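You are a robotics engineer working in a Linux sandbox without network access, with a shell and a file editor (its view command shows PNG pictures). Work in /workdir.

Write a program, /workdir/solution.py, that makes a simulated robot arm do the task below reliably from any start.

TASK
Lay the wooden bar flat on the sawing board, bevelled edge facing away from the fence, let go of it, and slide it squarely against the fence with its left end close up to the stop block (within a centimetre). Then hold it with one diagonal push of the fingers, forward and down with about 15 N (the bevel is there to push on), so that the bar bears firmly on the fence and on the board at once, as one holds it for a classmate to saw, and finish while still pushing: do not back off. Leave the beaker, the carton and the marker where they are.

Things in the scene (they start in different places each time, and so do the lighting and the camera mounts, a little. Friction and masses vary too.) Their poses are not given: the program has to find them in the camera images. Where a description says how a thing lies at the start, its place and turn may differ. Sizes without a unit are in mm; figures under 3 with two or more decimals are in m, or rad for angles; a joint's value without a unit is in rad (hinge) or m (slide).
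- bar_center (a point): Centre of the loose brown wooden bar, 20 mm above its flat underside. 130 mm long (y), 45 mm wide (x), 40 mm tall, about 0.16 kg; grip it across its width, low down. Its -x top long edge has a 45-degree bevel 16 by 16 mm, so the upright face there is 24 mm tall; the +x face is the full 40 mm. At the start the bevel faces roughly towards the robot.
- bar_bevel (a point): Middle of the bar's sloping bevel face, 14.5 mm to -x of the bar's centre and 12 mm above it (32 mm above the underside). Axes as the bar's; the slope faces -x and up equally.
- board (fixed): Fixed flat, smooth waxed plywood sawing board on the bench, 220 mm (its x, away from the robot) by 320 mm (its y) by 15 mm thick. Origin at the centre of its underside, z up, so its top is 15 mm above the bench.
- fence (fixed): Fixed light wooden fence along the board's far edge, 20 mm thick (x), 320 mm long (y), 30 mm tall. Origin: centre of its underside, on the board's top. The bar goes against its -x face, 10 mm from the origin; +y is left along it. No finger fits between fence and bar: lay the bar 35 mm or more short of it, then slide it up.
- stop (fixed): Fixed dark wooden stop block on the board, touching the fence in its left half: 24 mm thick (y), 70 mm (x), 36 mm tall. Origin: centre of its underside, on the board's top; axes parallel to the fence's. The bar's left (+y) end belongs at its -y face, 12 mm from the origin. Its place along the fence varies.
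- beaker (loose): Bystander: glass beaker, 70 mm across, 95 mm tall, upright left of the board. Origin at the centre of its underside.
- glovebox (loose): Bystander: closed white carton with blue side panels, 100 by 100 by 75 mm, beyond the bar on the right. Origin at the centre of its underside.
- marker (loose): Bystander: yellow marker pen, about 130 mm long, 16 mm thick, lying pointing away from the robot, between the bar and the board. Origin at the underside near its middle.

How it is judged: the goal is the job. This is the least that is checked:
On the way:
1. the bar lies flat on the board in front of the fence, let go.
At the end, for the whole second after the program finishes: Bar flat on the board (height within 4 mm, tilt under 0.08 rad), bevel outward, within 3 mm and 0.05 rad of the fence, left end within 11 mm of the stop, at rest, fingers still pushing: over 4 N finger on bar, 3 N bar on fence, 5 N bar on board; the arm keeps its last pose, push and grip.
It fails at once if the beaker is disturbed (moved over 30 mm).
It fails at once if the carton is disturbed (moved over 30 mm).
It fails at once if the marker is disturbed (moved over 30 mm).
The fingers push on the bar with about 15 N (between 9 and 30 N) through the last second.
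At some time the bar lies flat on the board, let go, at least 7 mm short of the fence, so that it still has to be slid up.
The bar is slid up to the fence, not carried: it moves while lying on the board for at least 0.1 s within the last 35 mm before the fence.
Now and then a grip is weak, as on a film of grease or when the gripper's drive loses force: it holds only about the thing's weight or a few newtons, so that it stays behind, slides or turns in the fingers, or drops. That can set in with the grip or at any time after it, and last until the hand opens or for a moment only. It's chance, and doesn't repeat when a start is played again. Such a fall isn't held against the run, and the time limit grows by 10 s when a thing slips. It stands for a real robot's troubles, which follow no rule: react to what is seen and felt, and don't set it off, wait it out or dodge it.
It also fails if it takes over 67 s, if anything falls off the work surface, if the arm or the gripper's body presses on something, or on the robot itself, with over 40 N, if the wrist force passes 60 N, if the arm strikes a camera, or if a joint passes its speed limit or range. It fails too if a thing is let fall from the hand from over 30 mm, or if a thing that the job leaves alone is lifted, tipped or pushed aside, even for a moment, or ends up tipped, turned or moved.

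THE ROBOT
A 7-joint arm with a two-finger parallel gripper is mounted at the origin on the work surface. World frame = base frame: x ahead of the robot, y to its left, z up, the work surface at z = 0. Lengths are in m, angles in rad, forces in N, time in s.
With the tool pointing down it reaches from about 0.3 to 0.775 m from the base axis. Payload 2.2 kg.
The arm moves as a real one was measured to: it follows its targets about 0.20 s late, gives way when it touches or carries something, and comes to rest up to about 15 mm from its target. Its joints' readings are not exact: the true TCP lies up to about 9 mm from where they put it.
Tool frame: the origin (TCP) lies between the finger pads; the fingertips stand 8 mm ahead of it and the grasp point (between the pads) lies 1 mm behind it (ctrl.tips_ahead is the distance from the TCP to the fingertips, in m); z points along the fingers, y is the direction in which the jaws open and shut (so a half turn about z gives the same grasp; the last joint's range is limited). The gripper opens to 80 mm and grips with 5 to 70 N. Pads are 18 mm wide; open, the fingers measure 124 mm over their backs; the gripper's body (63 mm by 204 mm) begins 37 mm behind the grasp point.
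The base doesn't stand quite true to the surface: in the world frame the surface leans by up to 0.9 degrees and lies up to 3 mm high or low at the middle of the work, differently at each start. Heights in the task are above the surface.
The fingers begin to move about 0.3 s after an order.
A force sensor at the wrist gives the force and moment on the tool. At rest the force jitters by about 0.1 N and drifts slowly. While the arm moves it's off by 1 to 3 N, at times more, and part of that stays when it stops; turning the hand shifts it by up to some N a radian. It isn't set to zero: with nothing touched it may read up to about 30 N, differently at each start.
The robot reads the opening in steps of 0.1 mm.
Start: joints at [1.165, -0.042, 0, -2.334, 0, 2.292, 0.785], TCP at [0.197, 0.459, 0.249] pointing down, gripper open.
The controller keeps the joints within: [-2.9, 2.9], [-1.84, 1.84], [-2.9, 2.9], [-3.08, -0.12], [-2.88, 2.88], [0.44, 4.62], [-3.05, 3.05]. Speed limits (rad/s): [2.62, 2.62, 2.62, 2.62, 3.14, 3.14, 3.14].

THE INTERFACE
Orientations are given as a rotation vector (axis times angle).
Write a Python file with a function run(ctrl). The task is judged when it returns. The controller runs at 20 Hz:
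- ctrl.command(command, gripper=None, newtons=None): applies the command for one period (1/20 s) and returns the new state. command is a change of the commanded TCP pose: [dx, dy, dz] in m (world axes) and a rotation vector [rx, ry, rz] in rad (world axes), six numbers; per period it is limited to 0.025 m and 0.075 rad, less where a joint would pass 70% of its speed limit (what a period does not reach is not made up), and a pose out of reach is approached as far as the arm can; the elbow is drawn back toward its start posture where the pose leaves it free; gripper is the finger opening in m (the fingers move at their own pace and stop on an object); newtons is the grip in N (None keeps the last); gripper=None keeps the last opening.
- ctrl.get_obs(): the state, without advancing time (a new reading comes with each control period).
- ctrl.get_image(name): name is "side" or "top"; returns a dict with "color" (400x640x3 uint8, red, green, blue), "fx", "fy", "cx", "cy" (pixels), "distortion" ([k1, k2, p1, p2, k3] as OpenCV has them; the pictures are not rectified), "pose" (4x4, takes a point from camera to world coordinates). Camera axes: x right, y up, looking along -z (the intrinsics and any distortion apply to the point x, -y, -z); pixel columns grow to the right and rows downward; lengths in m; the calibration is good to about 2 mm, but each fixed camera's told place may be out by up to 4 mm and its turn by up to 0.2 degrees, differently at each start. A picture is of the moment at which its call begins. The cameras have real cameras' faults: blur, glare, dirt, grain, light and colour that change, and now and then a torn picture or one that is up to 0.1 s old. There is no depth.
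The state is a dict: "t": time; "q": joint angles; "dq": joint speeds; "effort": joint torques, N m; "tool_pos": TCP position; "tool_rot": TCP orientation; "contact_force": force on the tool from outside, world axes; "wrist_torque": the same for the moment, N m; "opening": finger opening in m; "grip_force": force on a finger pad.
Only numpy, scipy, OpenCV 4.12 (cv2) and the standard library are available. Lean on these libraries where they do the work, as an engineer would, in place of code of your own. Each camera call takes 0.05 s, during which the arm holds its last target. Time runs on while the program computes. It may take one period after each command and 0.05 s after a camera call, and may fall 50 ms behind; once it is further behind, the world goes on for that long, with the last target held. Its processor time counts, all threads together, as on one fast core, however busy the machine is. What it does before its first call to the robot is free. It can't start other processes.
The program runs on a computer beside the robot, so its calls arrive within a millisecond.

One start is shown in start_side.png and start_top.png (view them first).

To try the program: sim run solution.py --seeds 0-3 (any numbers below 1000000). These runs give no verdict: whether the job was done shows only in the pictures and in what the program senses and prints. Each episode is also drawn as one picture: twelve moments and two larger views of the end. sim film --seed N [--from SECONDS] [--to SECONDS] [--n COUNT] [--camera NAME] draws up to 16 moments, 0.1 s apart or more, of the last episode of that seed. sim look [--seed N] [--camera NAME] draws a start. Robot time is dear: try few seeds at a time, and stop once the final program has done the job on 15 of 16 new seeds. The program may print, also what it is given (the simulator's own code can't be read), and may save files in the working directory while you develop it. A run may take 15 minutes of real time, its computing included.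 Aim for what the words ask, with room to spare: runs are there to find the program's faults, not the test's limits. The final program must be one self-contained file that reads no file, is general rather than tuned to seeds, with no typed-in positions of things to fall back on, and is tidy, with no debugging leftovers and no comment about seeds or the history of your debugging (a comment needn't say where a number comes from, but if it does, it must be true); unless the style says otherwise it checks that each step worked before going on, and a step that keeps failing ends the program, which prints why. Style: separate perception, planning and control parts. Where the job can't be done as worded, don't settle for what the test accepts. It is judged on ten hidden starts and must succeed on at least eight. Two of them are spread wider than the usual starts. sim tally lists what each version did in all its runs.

View /workdir/start_side.png

View /workdir/start_top.png

```bash
cd /workdir; ls -la; sim --help; sim run --help; sim look --help; sim film --help; nproc; python3 -c "import cv2,scipy,numpy;print(cv2.__version__,scipy.__version__,numpy.__version__)"
```

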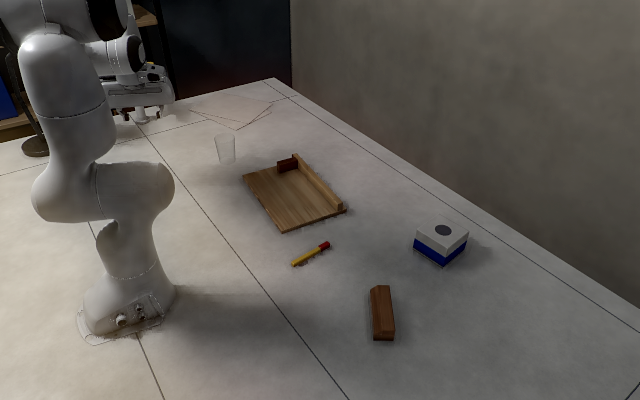

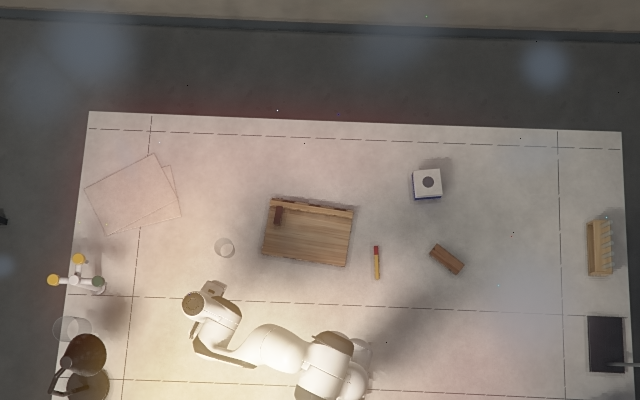

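```text
total 520
drwxr-xr-x  3 agent agent   4096 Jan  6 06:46 .
drwxr-xr-x 23 root  root    4096 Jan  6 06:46 ..
drwxr-xr-x  2 agent agent   4096 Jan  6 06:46 pics
-rw-r--r--  1 agent agent 262915 Jan  1  1970 start_side.png
-rw-r--r--  1 agent agent 253766 Jan  1  1970 start_top.png
usage: sim [-h] {run,look,film,tally} ...

positional arguments:
  {run,look,film,tally}

options:
  -h, --help            show this help message and exit
usage: sim run [-h] [--seeds SEEDS] [--film] program

positional arguments:
  program

options:
  -h, --help     show this help message and exit
  --seeds SEEDS
  --film
usage: sim look [-h] [--seed SEED] [--camera CAMERA]

options:
  -h, --help       show this help message and exit
  --seed SEED
  --camera CAMERA
usage: sim film [-h] [--seed SEED] [--from START] [--to STOP] [--n N]
                [--camera CAMERA]

options:
  -h, --help       show this help message and exit
  --seed SEED
  --from START
  --to STOP
  --n N
  --camera CAMERA
4
4.12.0 1.16.1 2.3.5
```

```bash
cd /workdir; mkdir -p data; cat > cap.py <<'E'
import numpy as np, pickle, time, os
def run(ctrl):
    d={'obs':ctrl.get_obs(),'top':[], 'side':[]}
    for i in range(5):
        for n in ('top','side'):
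            d[n].append(ctrl.get_image(n))
    print([a for a in dir(ctrl) if not a.startswith('_')], ctrl.tips_ahead)
    print(d['obs'])
    for n in ('top','side'):
        print({k:v for k,v in d[n][0].items() if k!='color'})
    pickle.dump(d,open('data/cap_%d.pkl'%time.time_ns(),'wb'))
E
time sim run cap.py --seeds 0-1; ls data pics
```

```text
seed 0: ran (1.8 s)
  peaks (forces smoothed over 0.04 s; joint_speed as a share of its limit): {'wrist_N': 0.04, 'joint_speed': 0.0}
  printed:
    ['MotionError', 'command', 'get_image', 'get_obs', 'tips_ahead'] 0.008
    {'t': 0.0, 'q': array([ 1.16489811e+00, -4.22874564e-02,  1.03856890e-04, -2.33388802e+00,
           -2.90034535e-07,  2.29229506e+00,  7.85403723e-01]), 'dq': array([-0.00301111, -0.00122075, -0.00250957, -0.00067655,  0.00121191,
            0.00412166,  0.00050216]), 'effort': array([-1.04484543e-01, -2.67900705e+01, -1.34845562e-01,  2.05482801e+01,
            4.67155328e-01,  2.21787548e+00,  7.57468145e-03]), 'tool_pos': array([0.1974351 , 0.45953479, 0.24961074]), 'tool_rot': array([-2.62320061e+00, -1.72801792e+00, -9.14876027e-04]), 'contact_force': array([  5.13304406,   9.81301   , -16.43342939]), 'wrist_torque': array([ 0.24084558, -0.31151451, -0.11235524]), 'grip_force': 0.0, 'opening': 0.08046}
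    {'fx': 662.2, 'fy': 662.2, 'cx': 337.2, 'cy': 217.10000000000002, 'distortion': array([0.0486, 0.    , 0.    , 0.    , 0.    ]), 'pose': array([[-0.01408653,  0.97730984, -0.21134581,  0.03318087],
           [-0.99984662, -0.01596734, -0.00719519,  0.01026528],
           [-0.01040656,  0.21121204,  0.97738487,  2.49539957],
           [ 0.        ,  0.        ,  0.        ,  1.        ]])}
    {'fx': 428.545, 'fy': 428.545, 'cx': 320.6, 'cy': 201.545, 'distortion': array([0., 0., 0., 0., 0.]), 'pose': array([[ 0.81698629,  0.33065926, -0.47243821, -0.03908217],
           [-0.57664774,  0.47312403, -0.66605633, -0.82316725],
           [ 0.00328418,  0.81658932,  0.57720976,  0.79071982],
           [ 0.        ,  0.        ,  0.        ,  1.        ]])}
seed 1: ran (1.8 s)
  peaks (forces smoothed over 0.04 s; joint_speed as a share of its limit): {'wrist_N': 0.02, 'joint_speed': 0.0}
  printed:
    ['MotionError', 'command', 'get_image', 'get_obs', 'tips_ahead'] 0.008
    {'t': 0.0, 'q': array([ 1.16490053e+00, -4.22791253e-02,  1.00191713e-04, -2.33388635e+00,
            6.27705386e-07,  2.29230095e+00,  7.85399049e-01]), 'dq': array([-0.00257475,  0.00021368,  0.00322913,  0.00255352,  0.00180322,
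            0.00254702,  0.00133628]), 'effort': array([-3.20970003e-01, -2.64827143e+01, -3.51300385e-01,  2.07016109e+01,
            4.84449831e-01,  2.24585878e+00,  7.09126119e-03]), 'tool_pos': array([0.19743605, 0.45953571, 0.24960781]), 'tool_rot': array([-2.62319794e+00, -1.72802147e+00, -9.13133269e-04]), 'contact_force': array([ 1.4467598 , -9.39260366, -4.23859581]), 'wrist_torque': array([-0.10331813,  0.02972882, -0.1148174 ]), 'grip_force': 0.0, 'opening': 0.08046}
    {'fx': 662.2, 'fy': 662.2, 'cx': 337.2, 'cy': 217.10000000000002, 'distortion': array([0.0486, 0.    , 0.    , 0.    , 0.    ]), 'pose': array([[-2.93474474e-02,  9.78875170e-01, -2.02341615e-01,
             4.87923752e-02],
           [-9.99544408e-01, -3.01668956e-02, -9.66425292e-04,
             4.29871897e-02],
           [-7.05002809e-03,  2.02221068e-01,  9.79314524e-01,
             2.52173727e+00],
           [ 0.00000000e+00,  0.00000000e+00,  0.00000000e+00,
             1.00000000e+00]])}
    {'fx': 428.545, 'fy': 428.545, 'cx': 320.6, 'cy': 201.545, 'distortion': array([0., 0., 0., 0., 0.]), 'pose': array([[ 0.80452214,  0.37505432, -0.46051968, -0.02967219],
           [-0.5931018 ,  0.46659069, -0.6561428 , -0.80133133],
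           [-0.031215  ,  0.80101647,  0.59782794,  0.81711878],
           [ 0.        ,  0.        ,  0.        ,  1.        ]])}
2 run
data:
cap_1799218023319913655.pkl
cap_1799218023681845655.pkl

pics:

real	0m9.276s
user	0m0.042s
sys	0m0.008s
```

```bash
cd /workdir; sed -i '/print/d; /for n in (.top.,.side.):$/{x;s/^/x/;/xx/{x;d};x}' cap.py; cat cap.py; sim run cap.py --seeds 2-19 | grep -c ran; ls data | wc -l; ls pics; sim tally
cat > mont.py <<'E'
import pickle,glob,cv2,numpy as np
fs=sorted(glob.glob('data/cap_*.pkl'))
for n in ('top','side'):
    ims=[pickle.load(open(f,'rb'))[n][0]['color'][:,:,::-1] for f in fs]
    for k in range(0,2):
        s=ims[k*9:k*9+9]
        cv2.imwrite(f'm_{n}{k}.png',np.vstack([np.hstack(s[i*3:i*3+3]) for i in range(3)]))
E
python3 mont.py
```

```text
import numpy as np, pickle, time, os
def run(ctrl):
    d={'obs':ctrl.get_obs(),'top':[], 'side':[]}
    for i in range(5):
        for n in ('top','side'):
            d[n].append(ctrl.get_image(n))
    pickle.dump(d,open('data/cap_%d.pkl'%time.time_ns(),'wb'))
18
20
version 1, cap.py: 2 runs, on seeds 0-1; peak wrist force 0 N, highest fall 0 mm, largest shift of a thing to be left alone 0 mm
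version 2, cap.py: 18 runs, on seeds 2-19; peak wrist force 0 N, highest fall 0 mm, largest shift of a thing to be left alone 0 mm
The program as it stands hasn't run.
```

View /workdir/m_top0.png

View /workdir/m_side0.png

View /workdir/m_top1.png

View /workdir/m_side1.png

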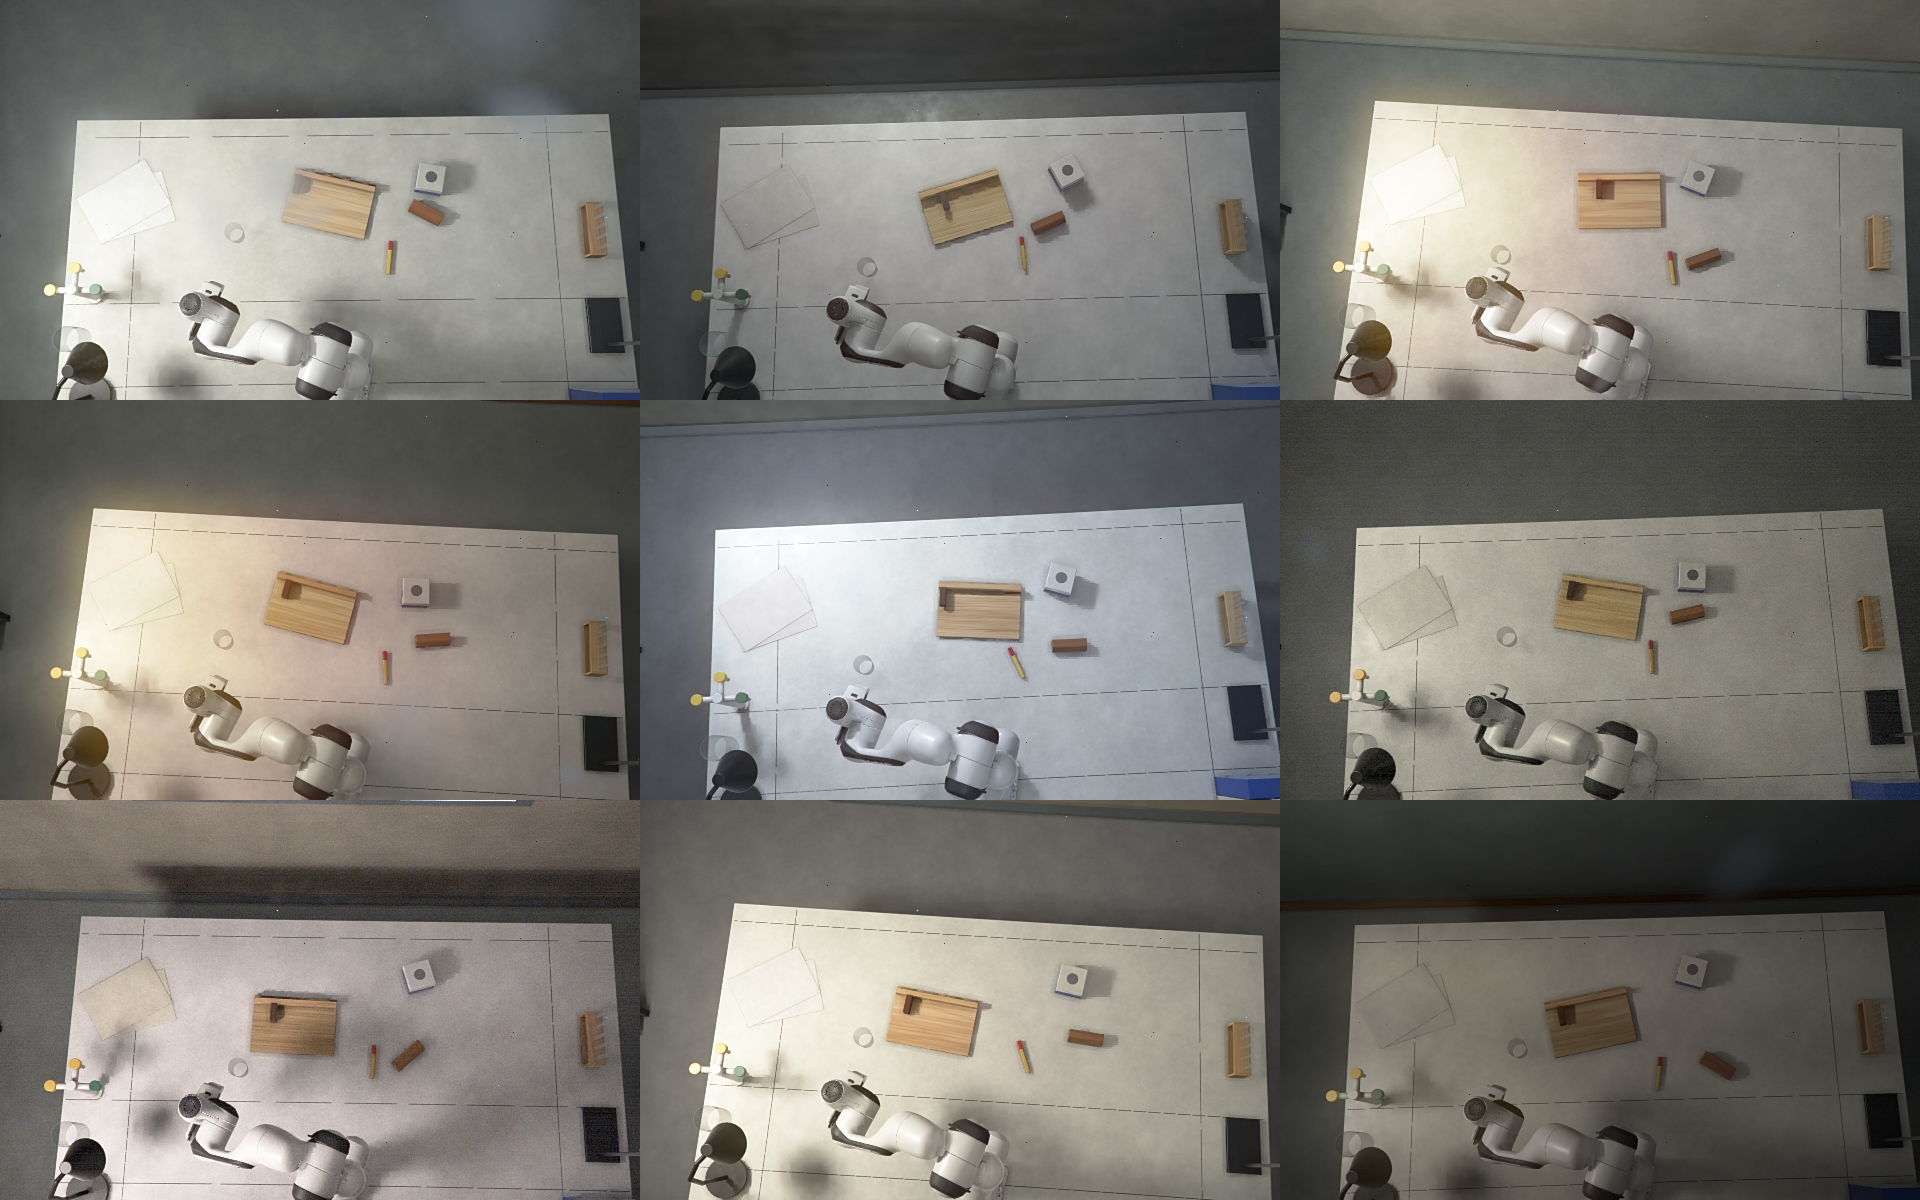

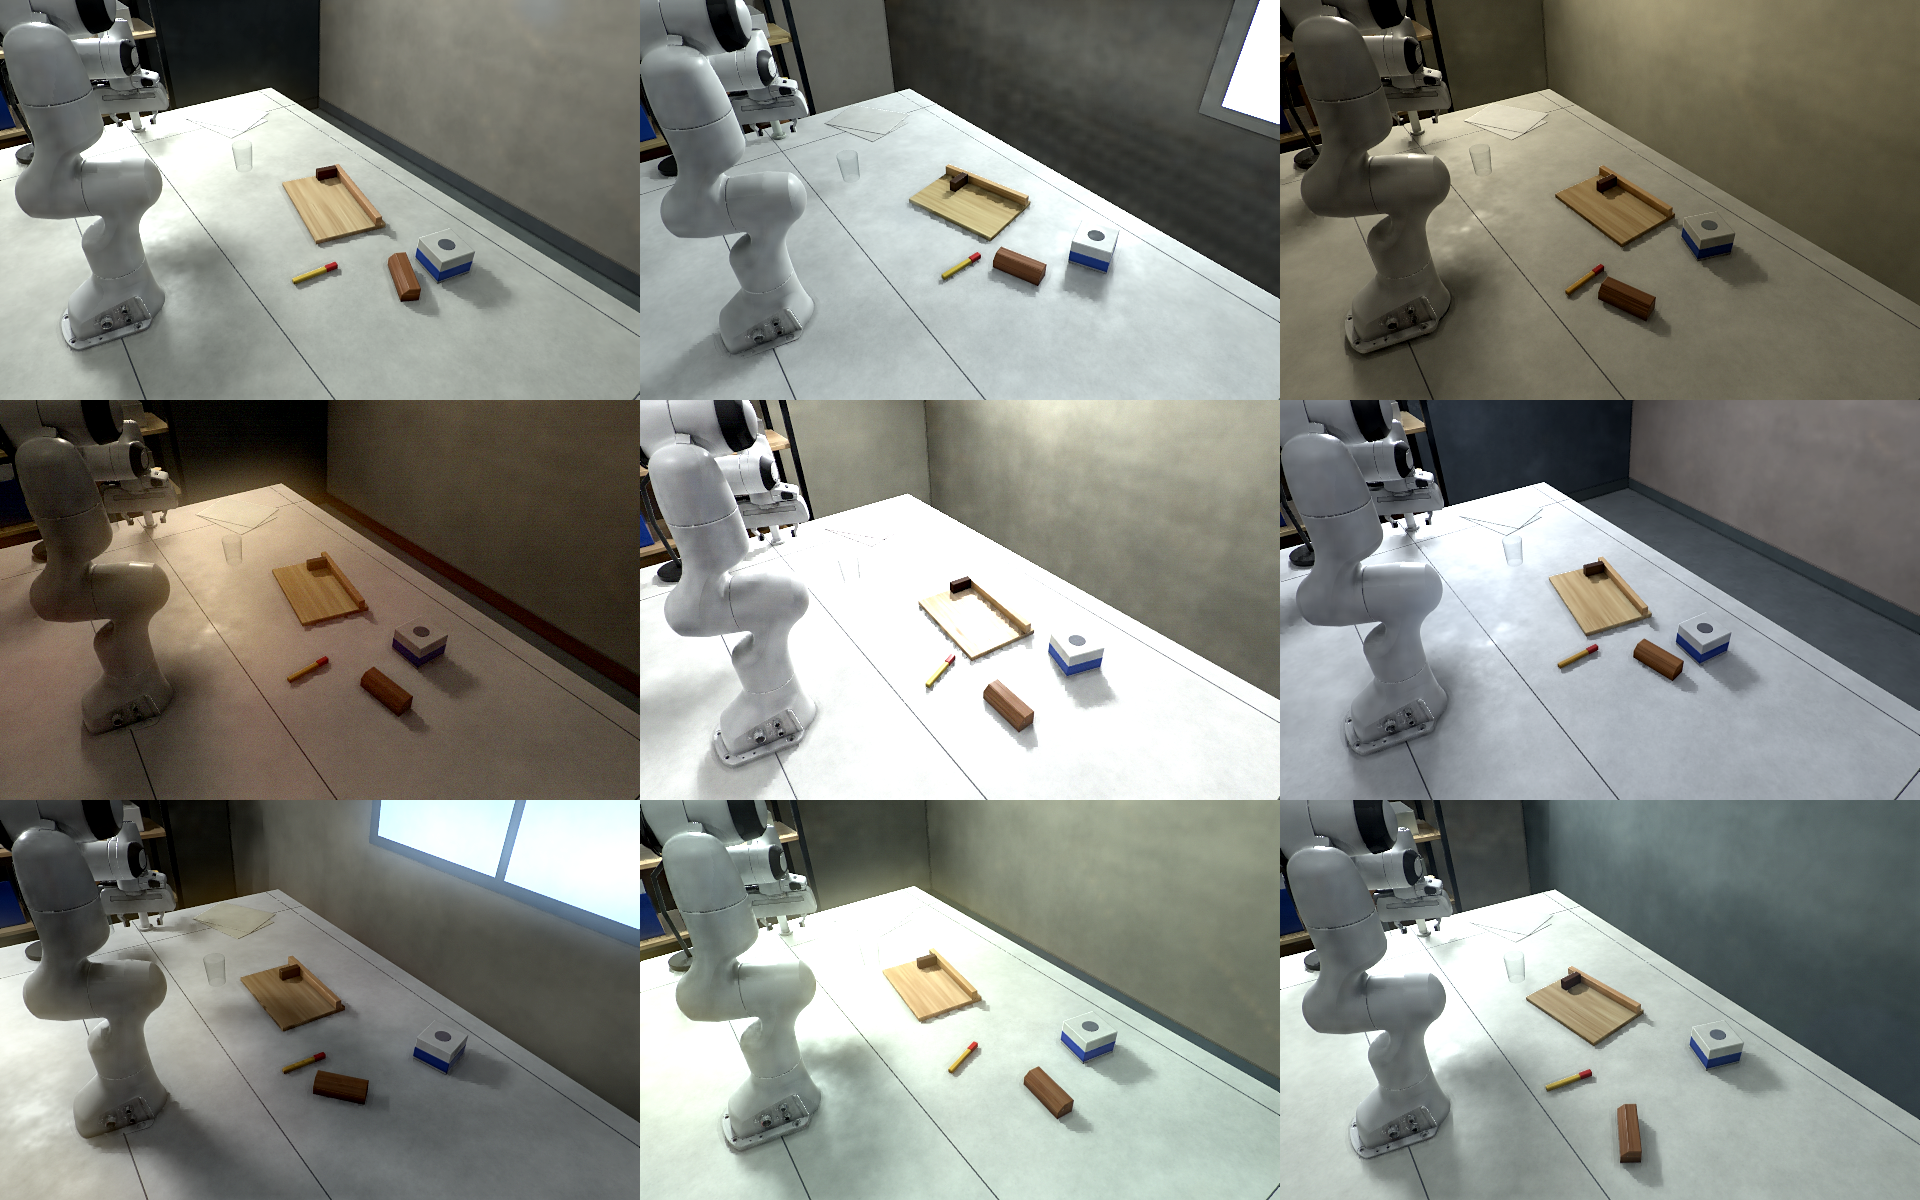

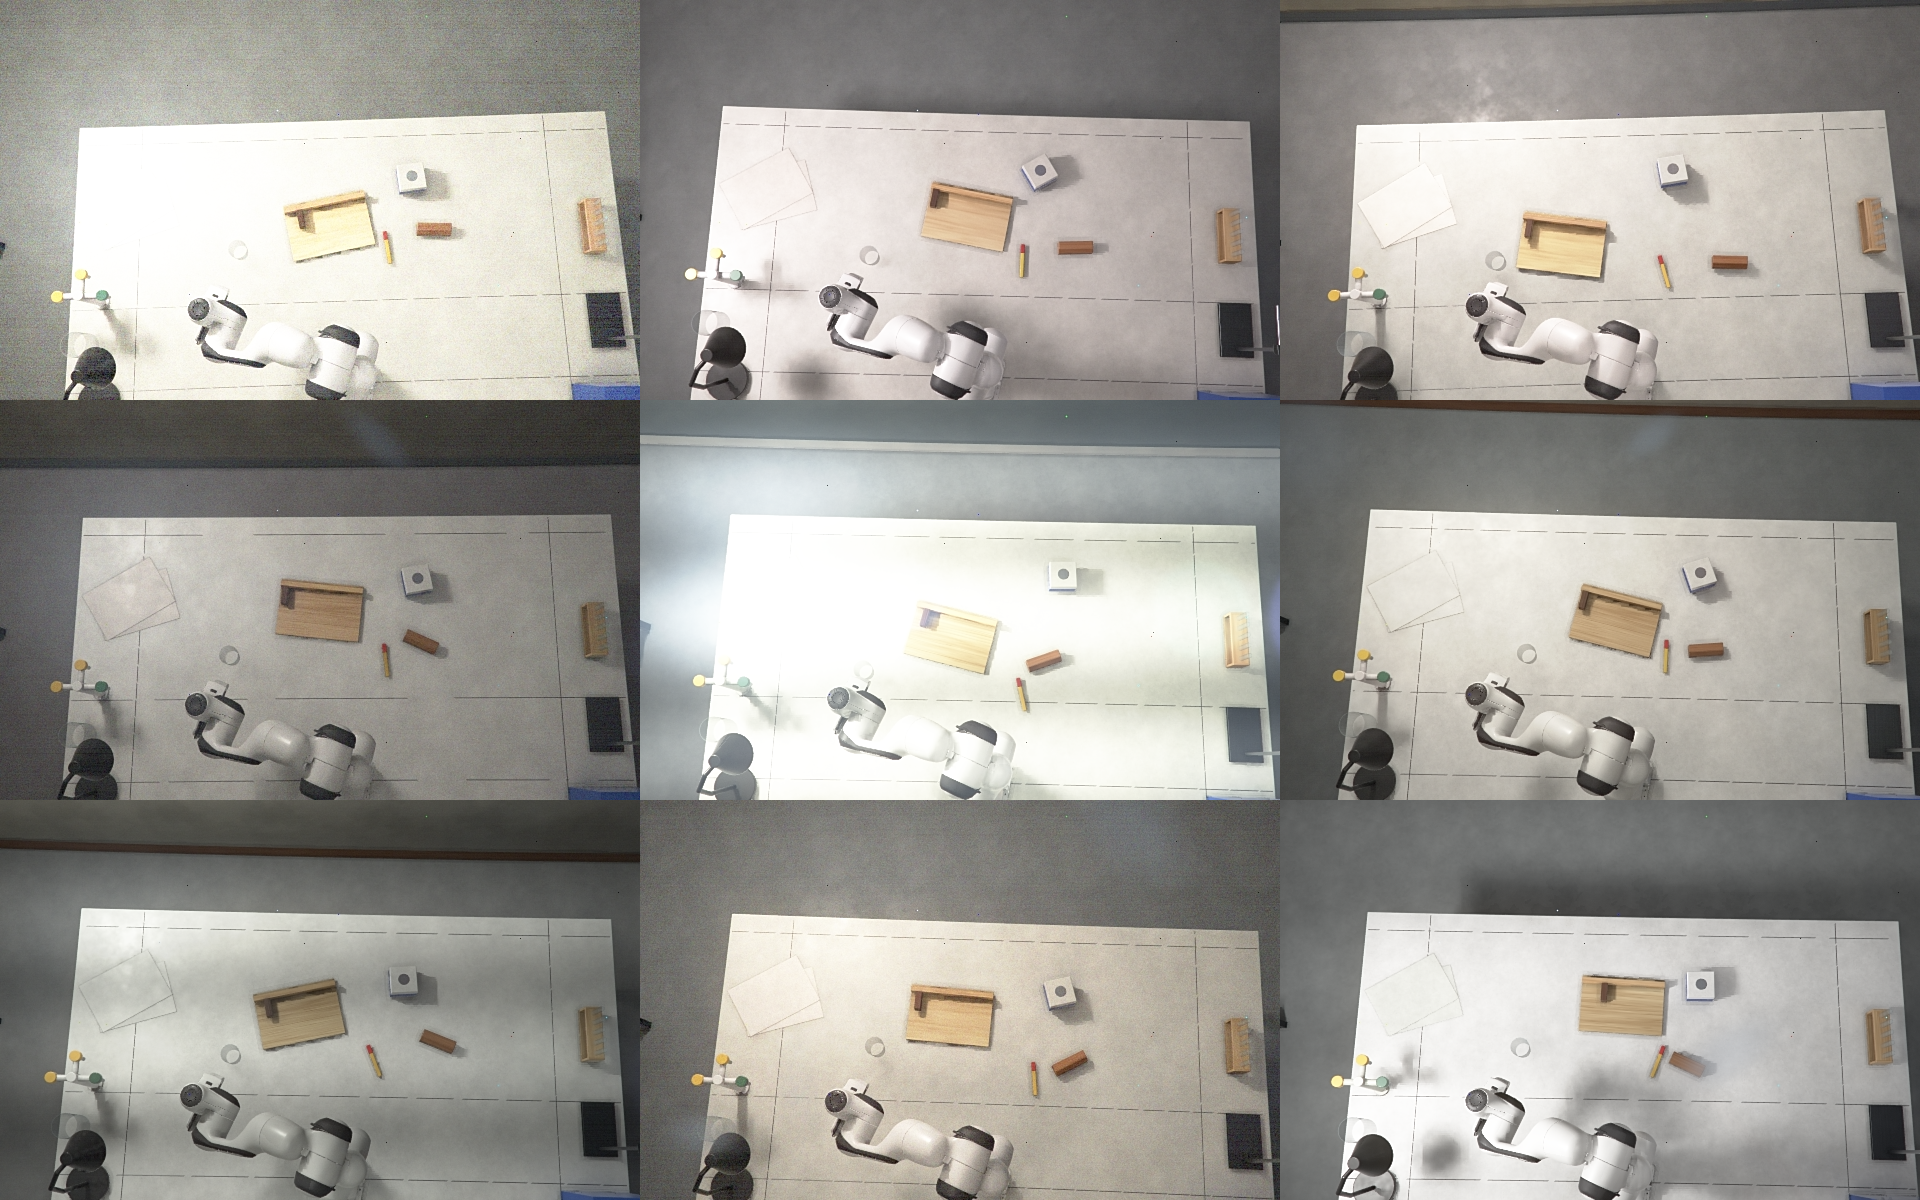

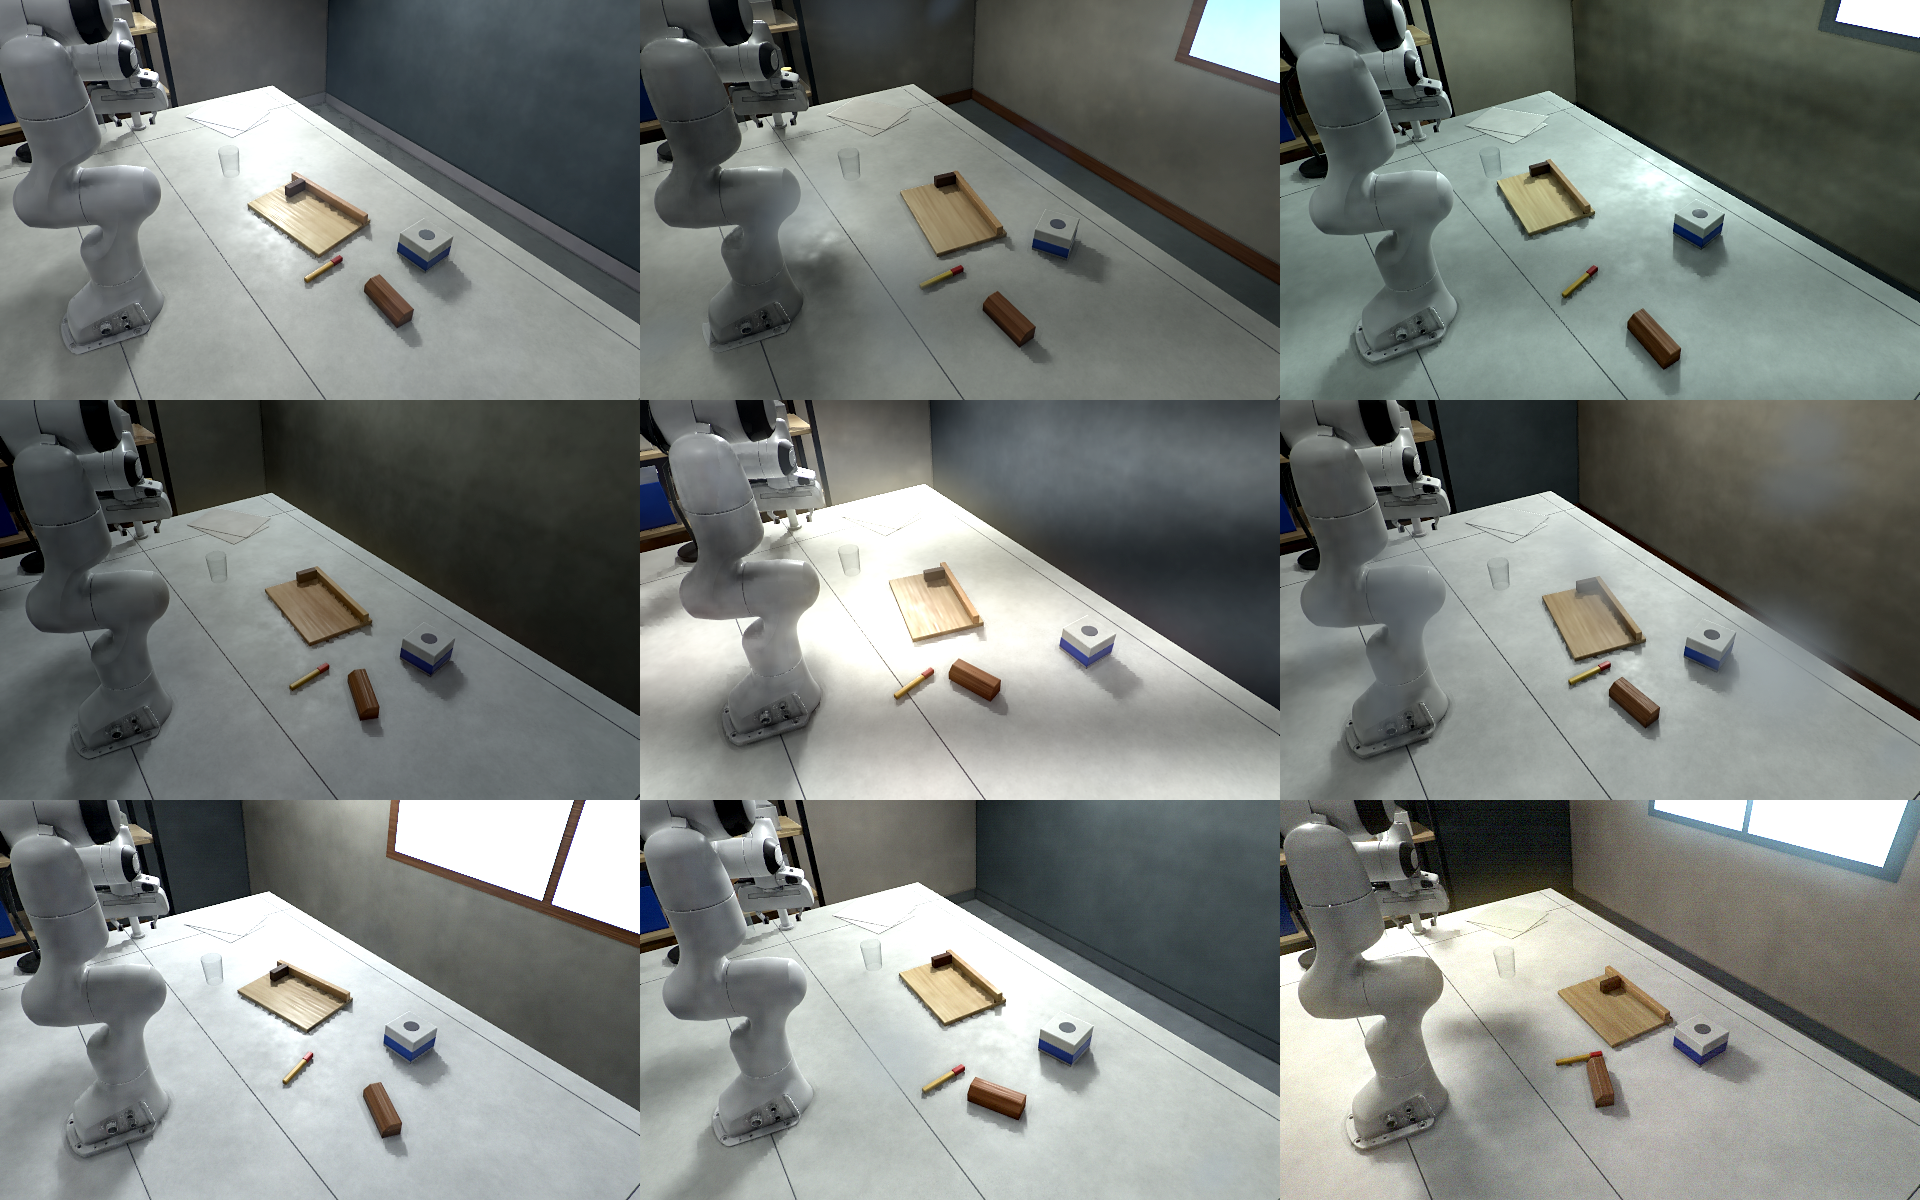

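```bash
cd /workdir; cat > zoom.py <<'E'
import pickle,glob,cv2,numpy as np,sys
fs=sorted(glob.glob('data/cap_*.pkl'))
rows=[]
for i in (0,4,13,14):
    d=pickle.load(open(fs[i],'rb'))
    t=np.median([x['color'] for x in d['top']],0).astype(np.uint8)[150:290,240:480,::-1]
    s=np.median([x['color'] for x in d['side']],0).astype(np.uint8)[150:325,220:520,::-1]
    rows.append(np.hstack([cv2.resize(t,(840,490),interpolation=cv2.INTER_CUBIC),cv2.resize(s,(840,490),interpolation=cv2.INTER_CUBIC)]))
    print([x['color'].mean().round(1) for x in d['top']],[x['color'].mean().round(1) for x in d['side']])
cv2.imwrite('z.png',np.vstack(rows))
E
python3 zoom.py
```

View /workdir/z.png

```text
[np.float64(140.4), np.float64(140.4), np.float64(140.4), np.float64(140.4), np.float64(140.4)] [np.float64(135.7), np.float64(136.2), np.float64(135.7), np.float64(135.8), np.float64(134.7)]
[np.float64(145.8), np.float64(145.8), np.float64(145.8), np.float64(145.8), np.float64(145.8)] [np.float64(190.3), np.float64(191.2), np.float64(191.4), np.float64(191.3), np.float64(191.1)]
[np.float64(203.9), np.float64(200.7), np.float64(198.0), np.float64(199.2), np.float64(202.9)] [np.float64(142.7), np.float64(132.6), np.float64(134.3), np.float64(145.6), np.float64(152.8)]
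[np.float64(144.7), np.float64(144.7), np.float64(144.7), np.float64(144.7), np.float64(144.7)] [np.float64(114.8), np.float64(115.2), np.float64(114.5), np.float64(116.0), np.float64(116.4)]
```

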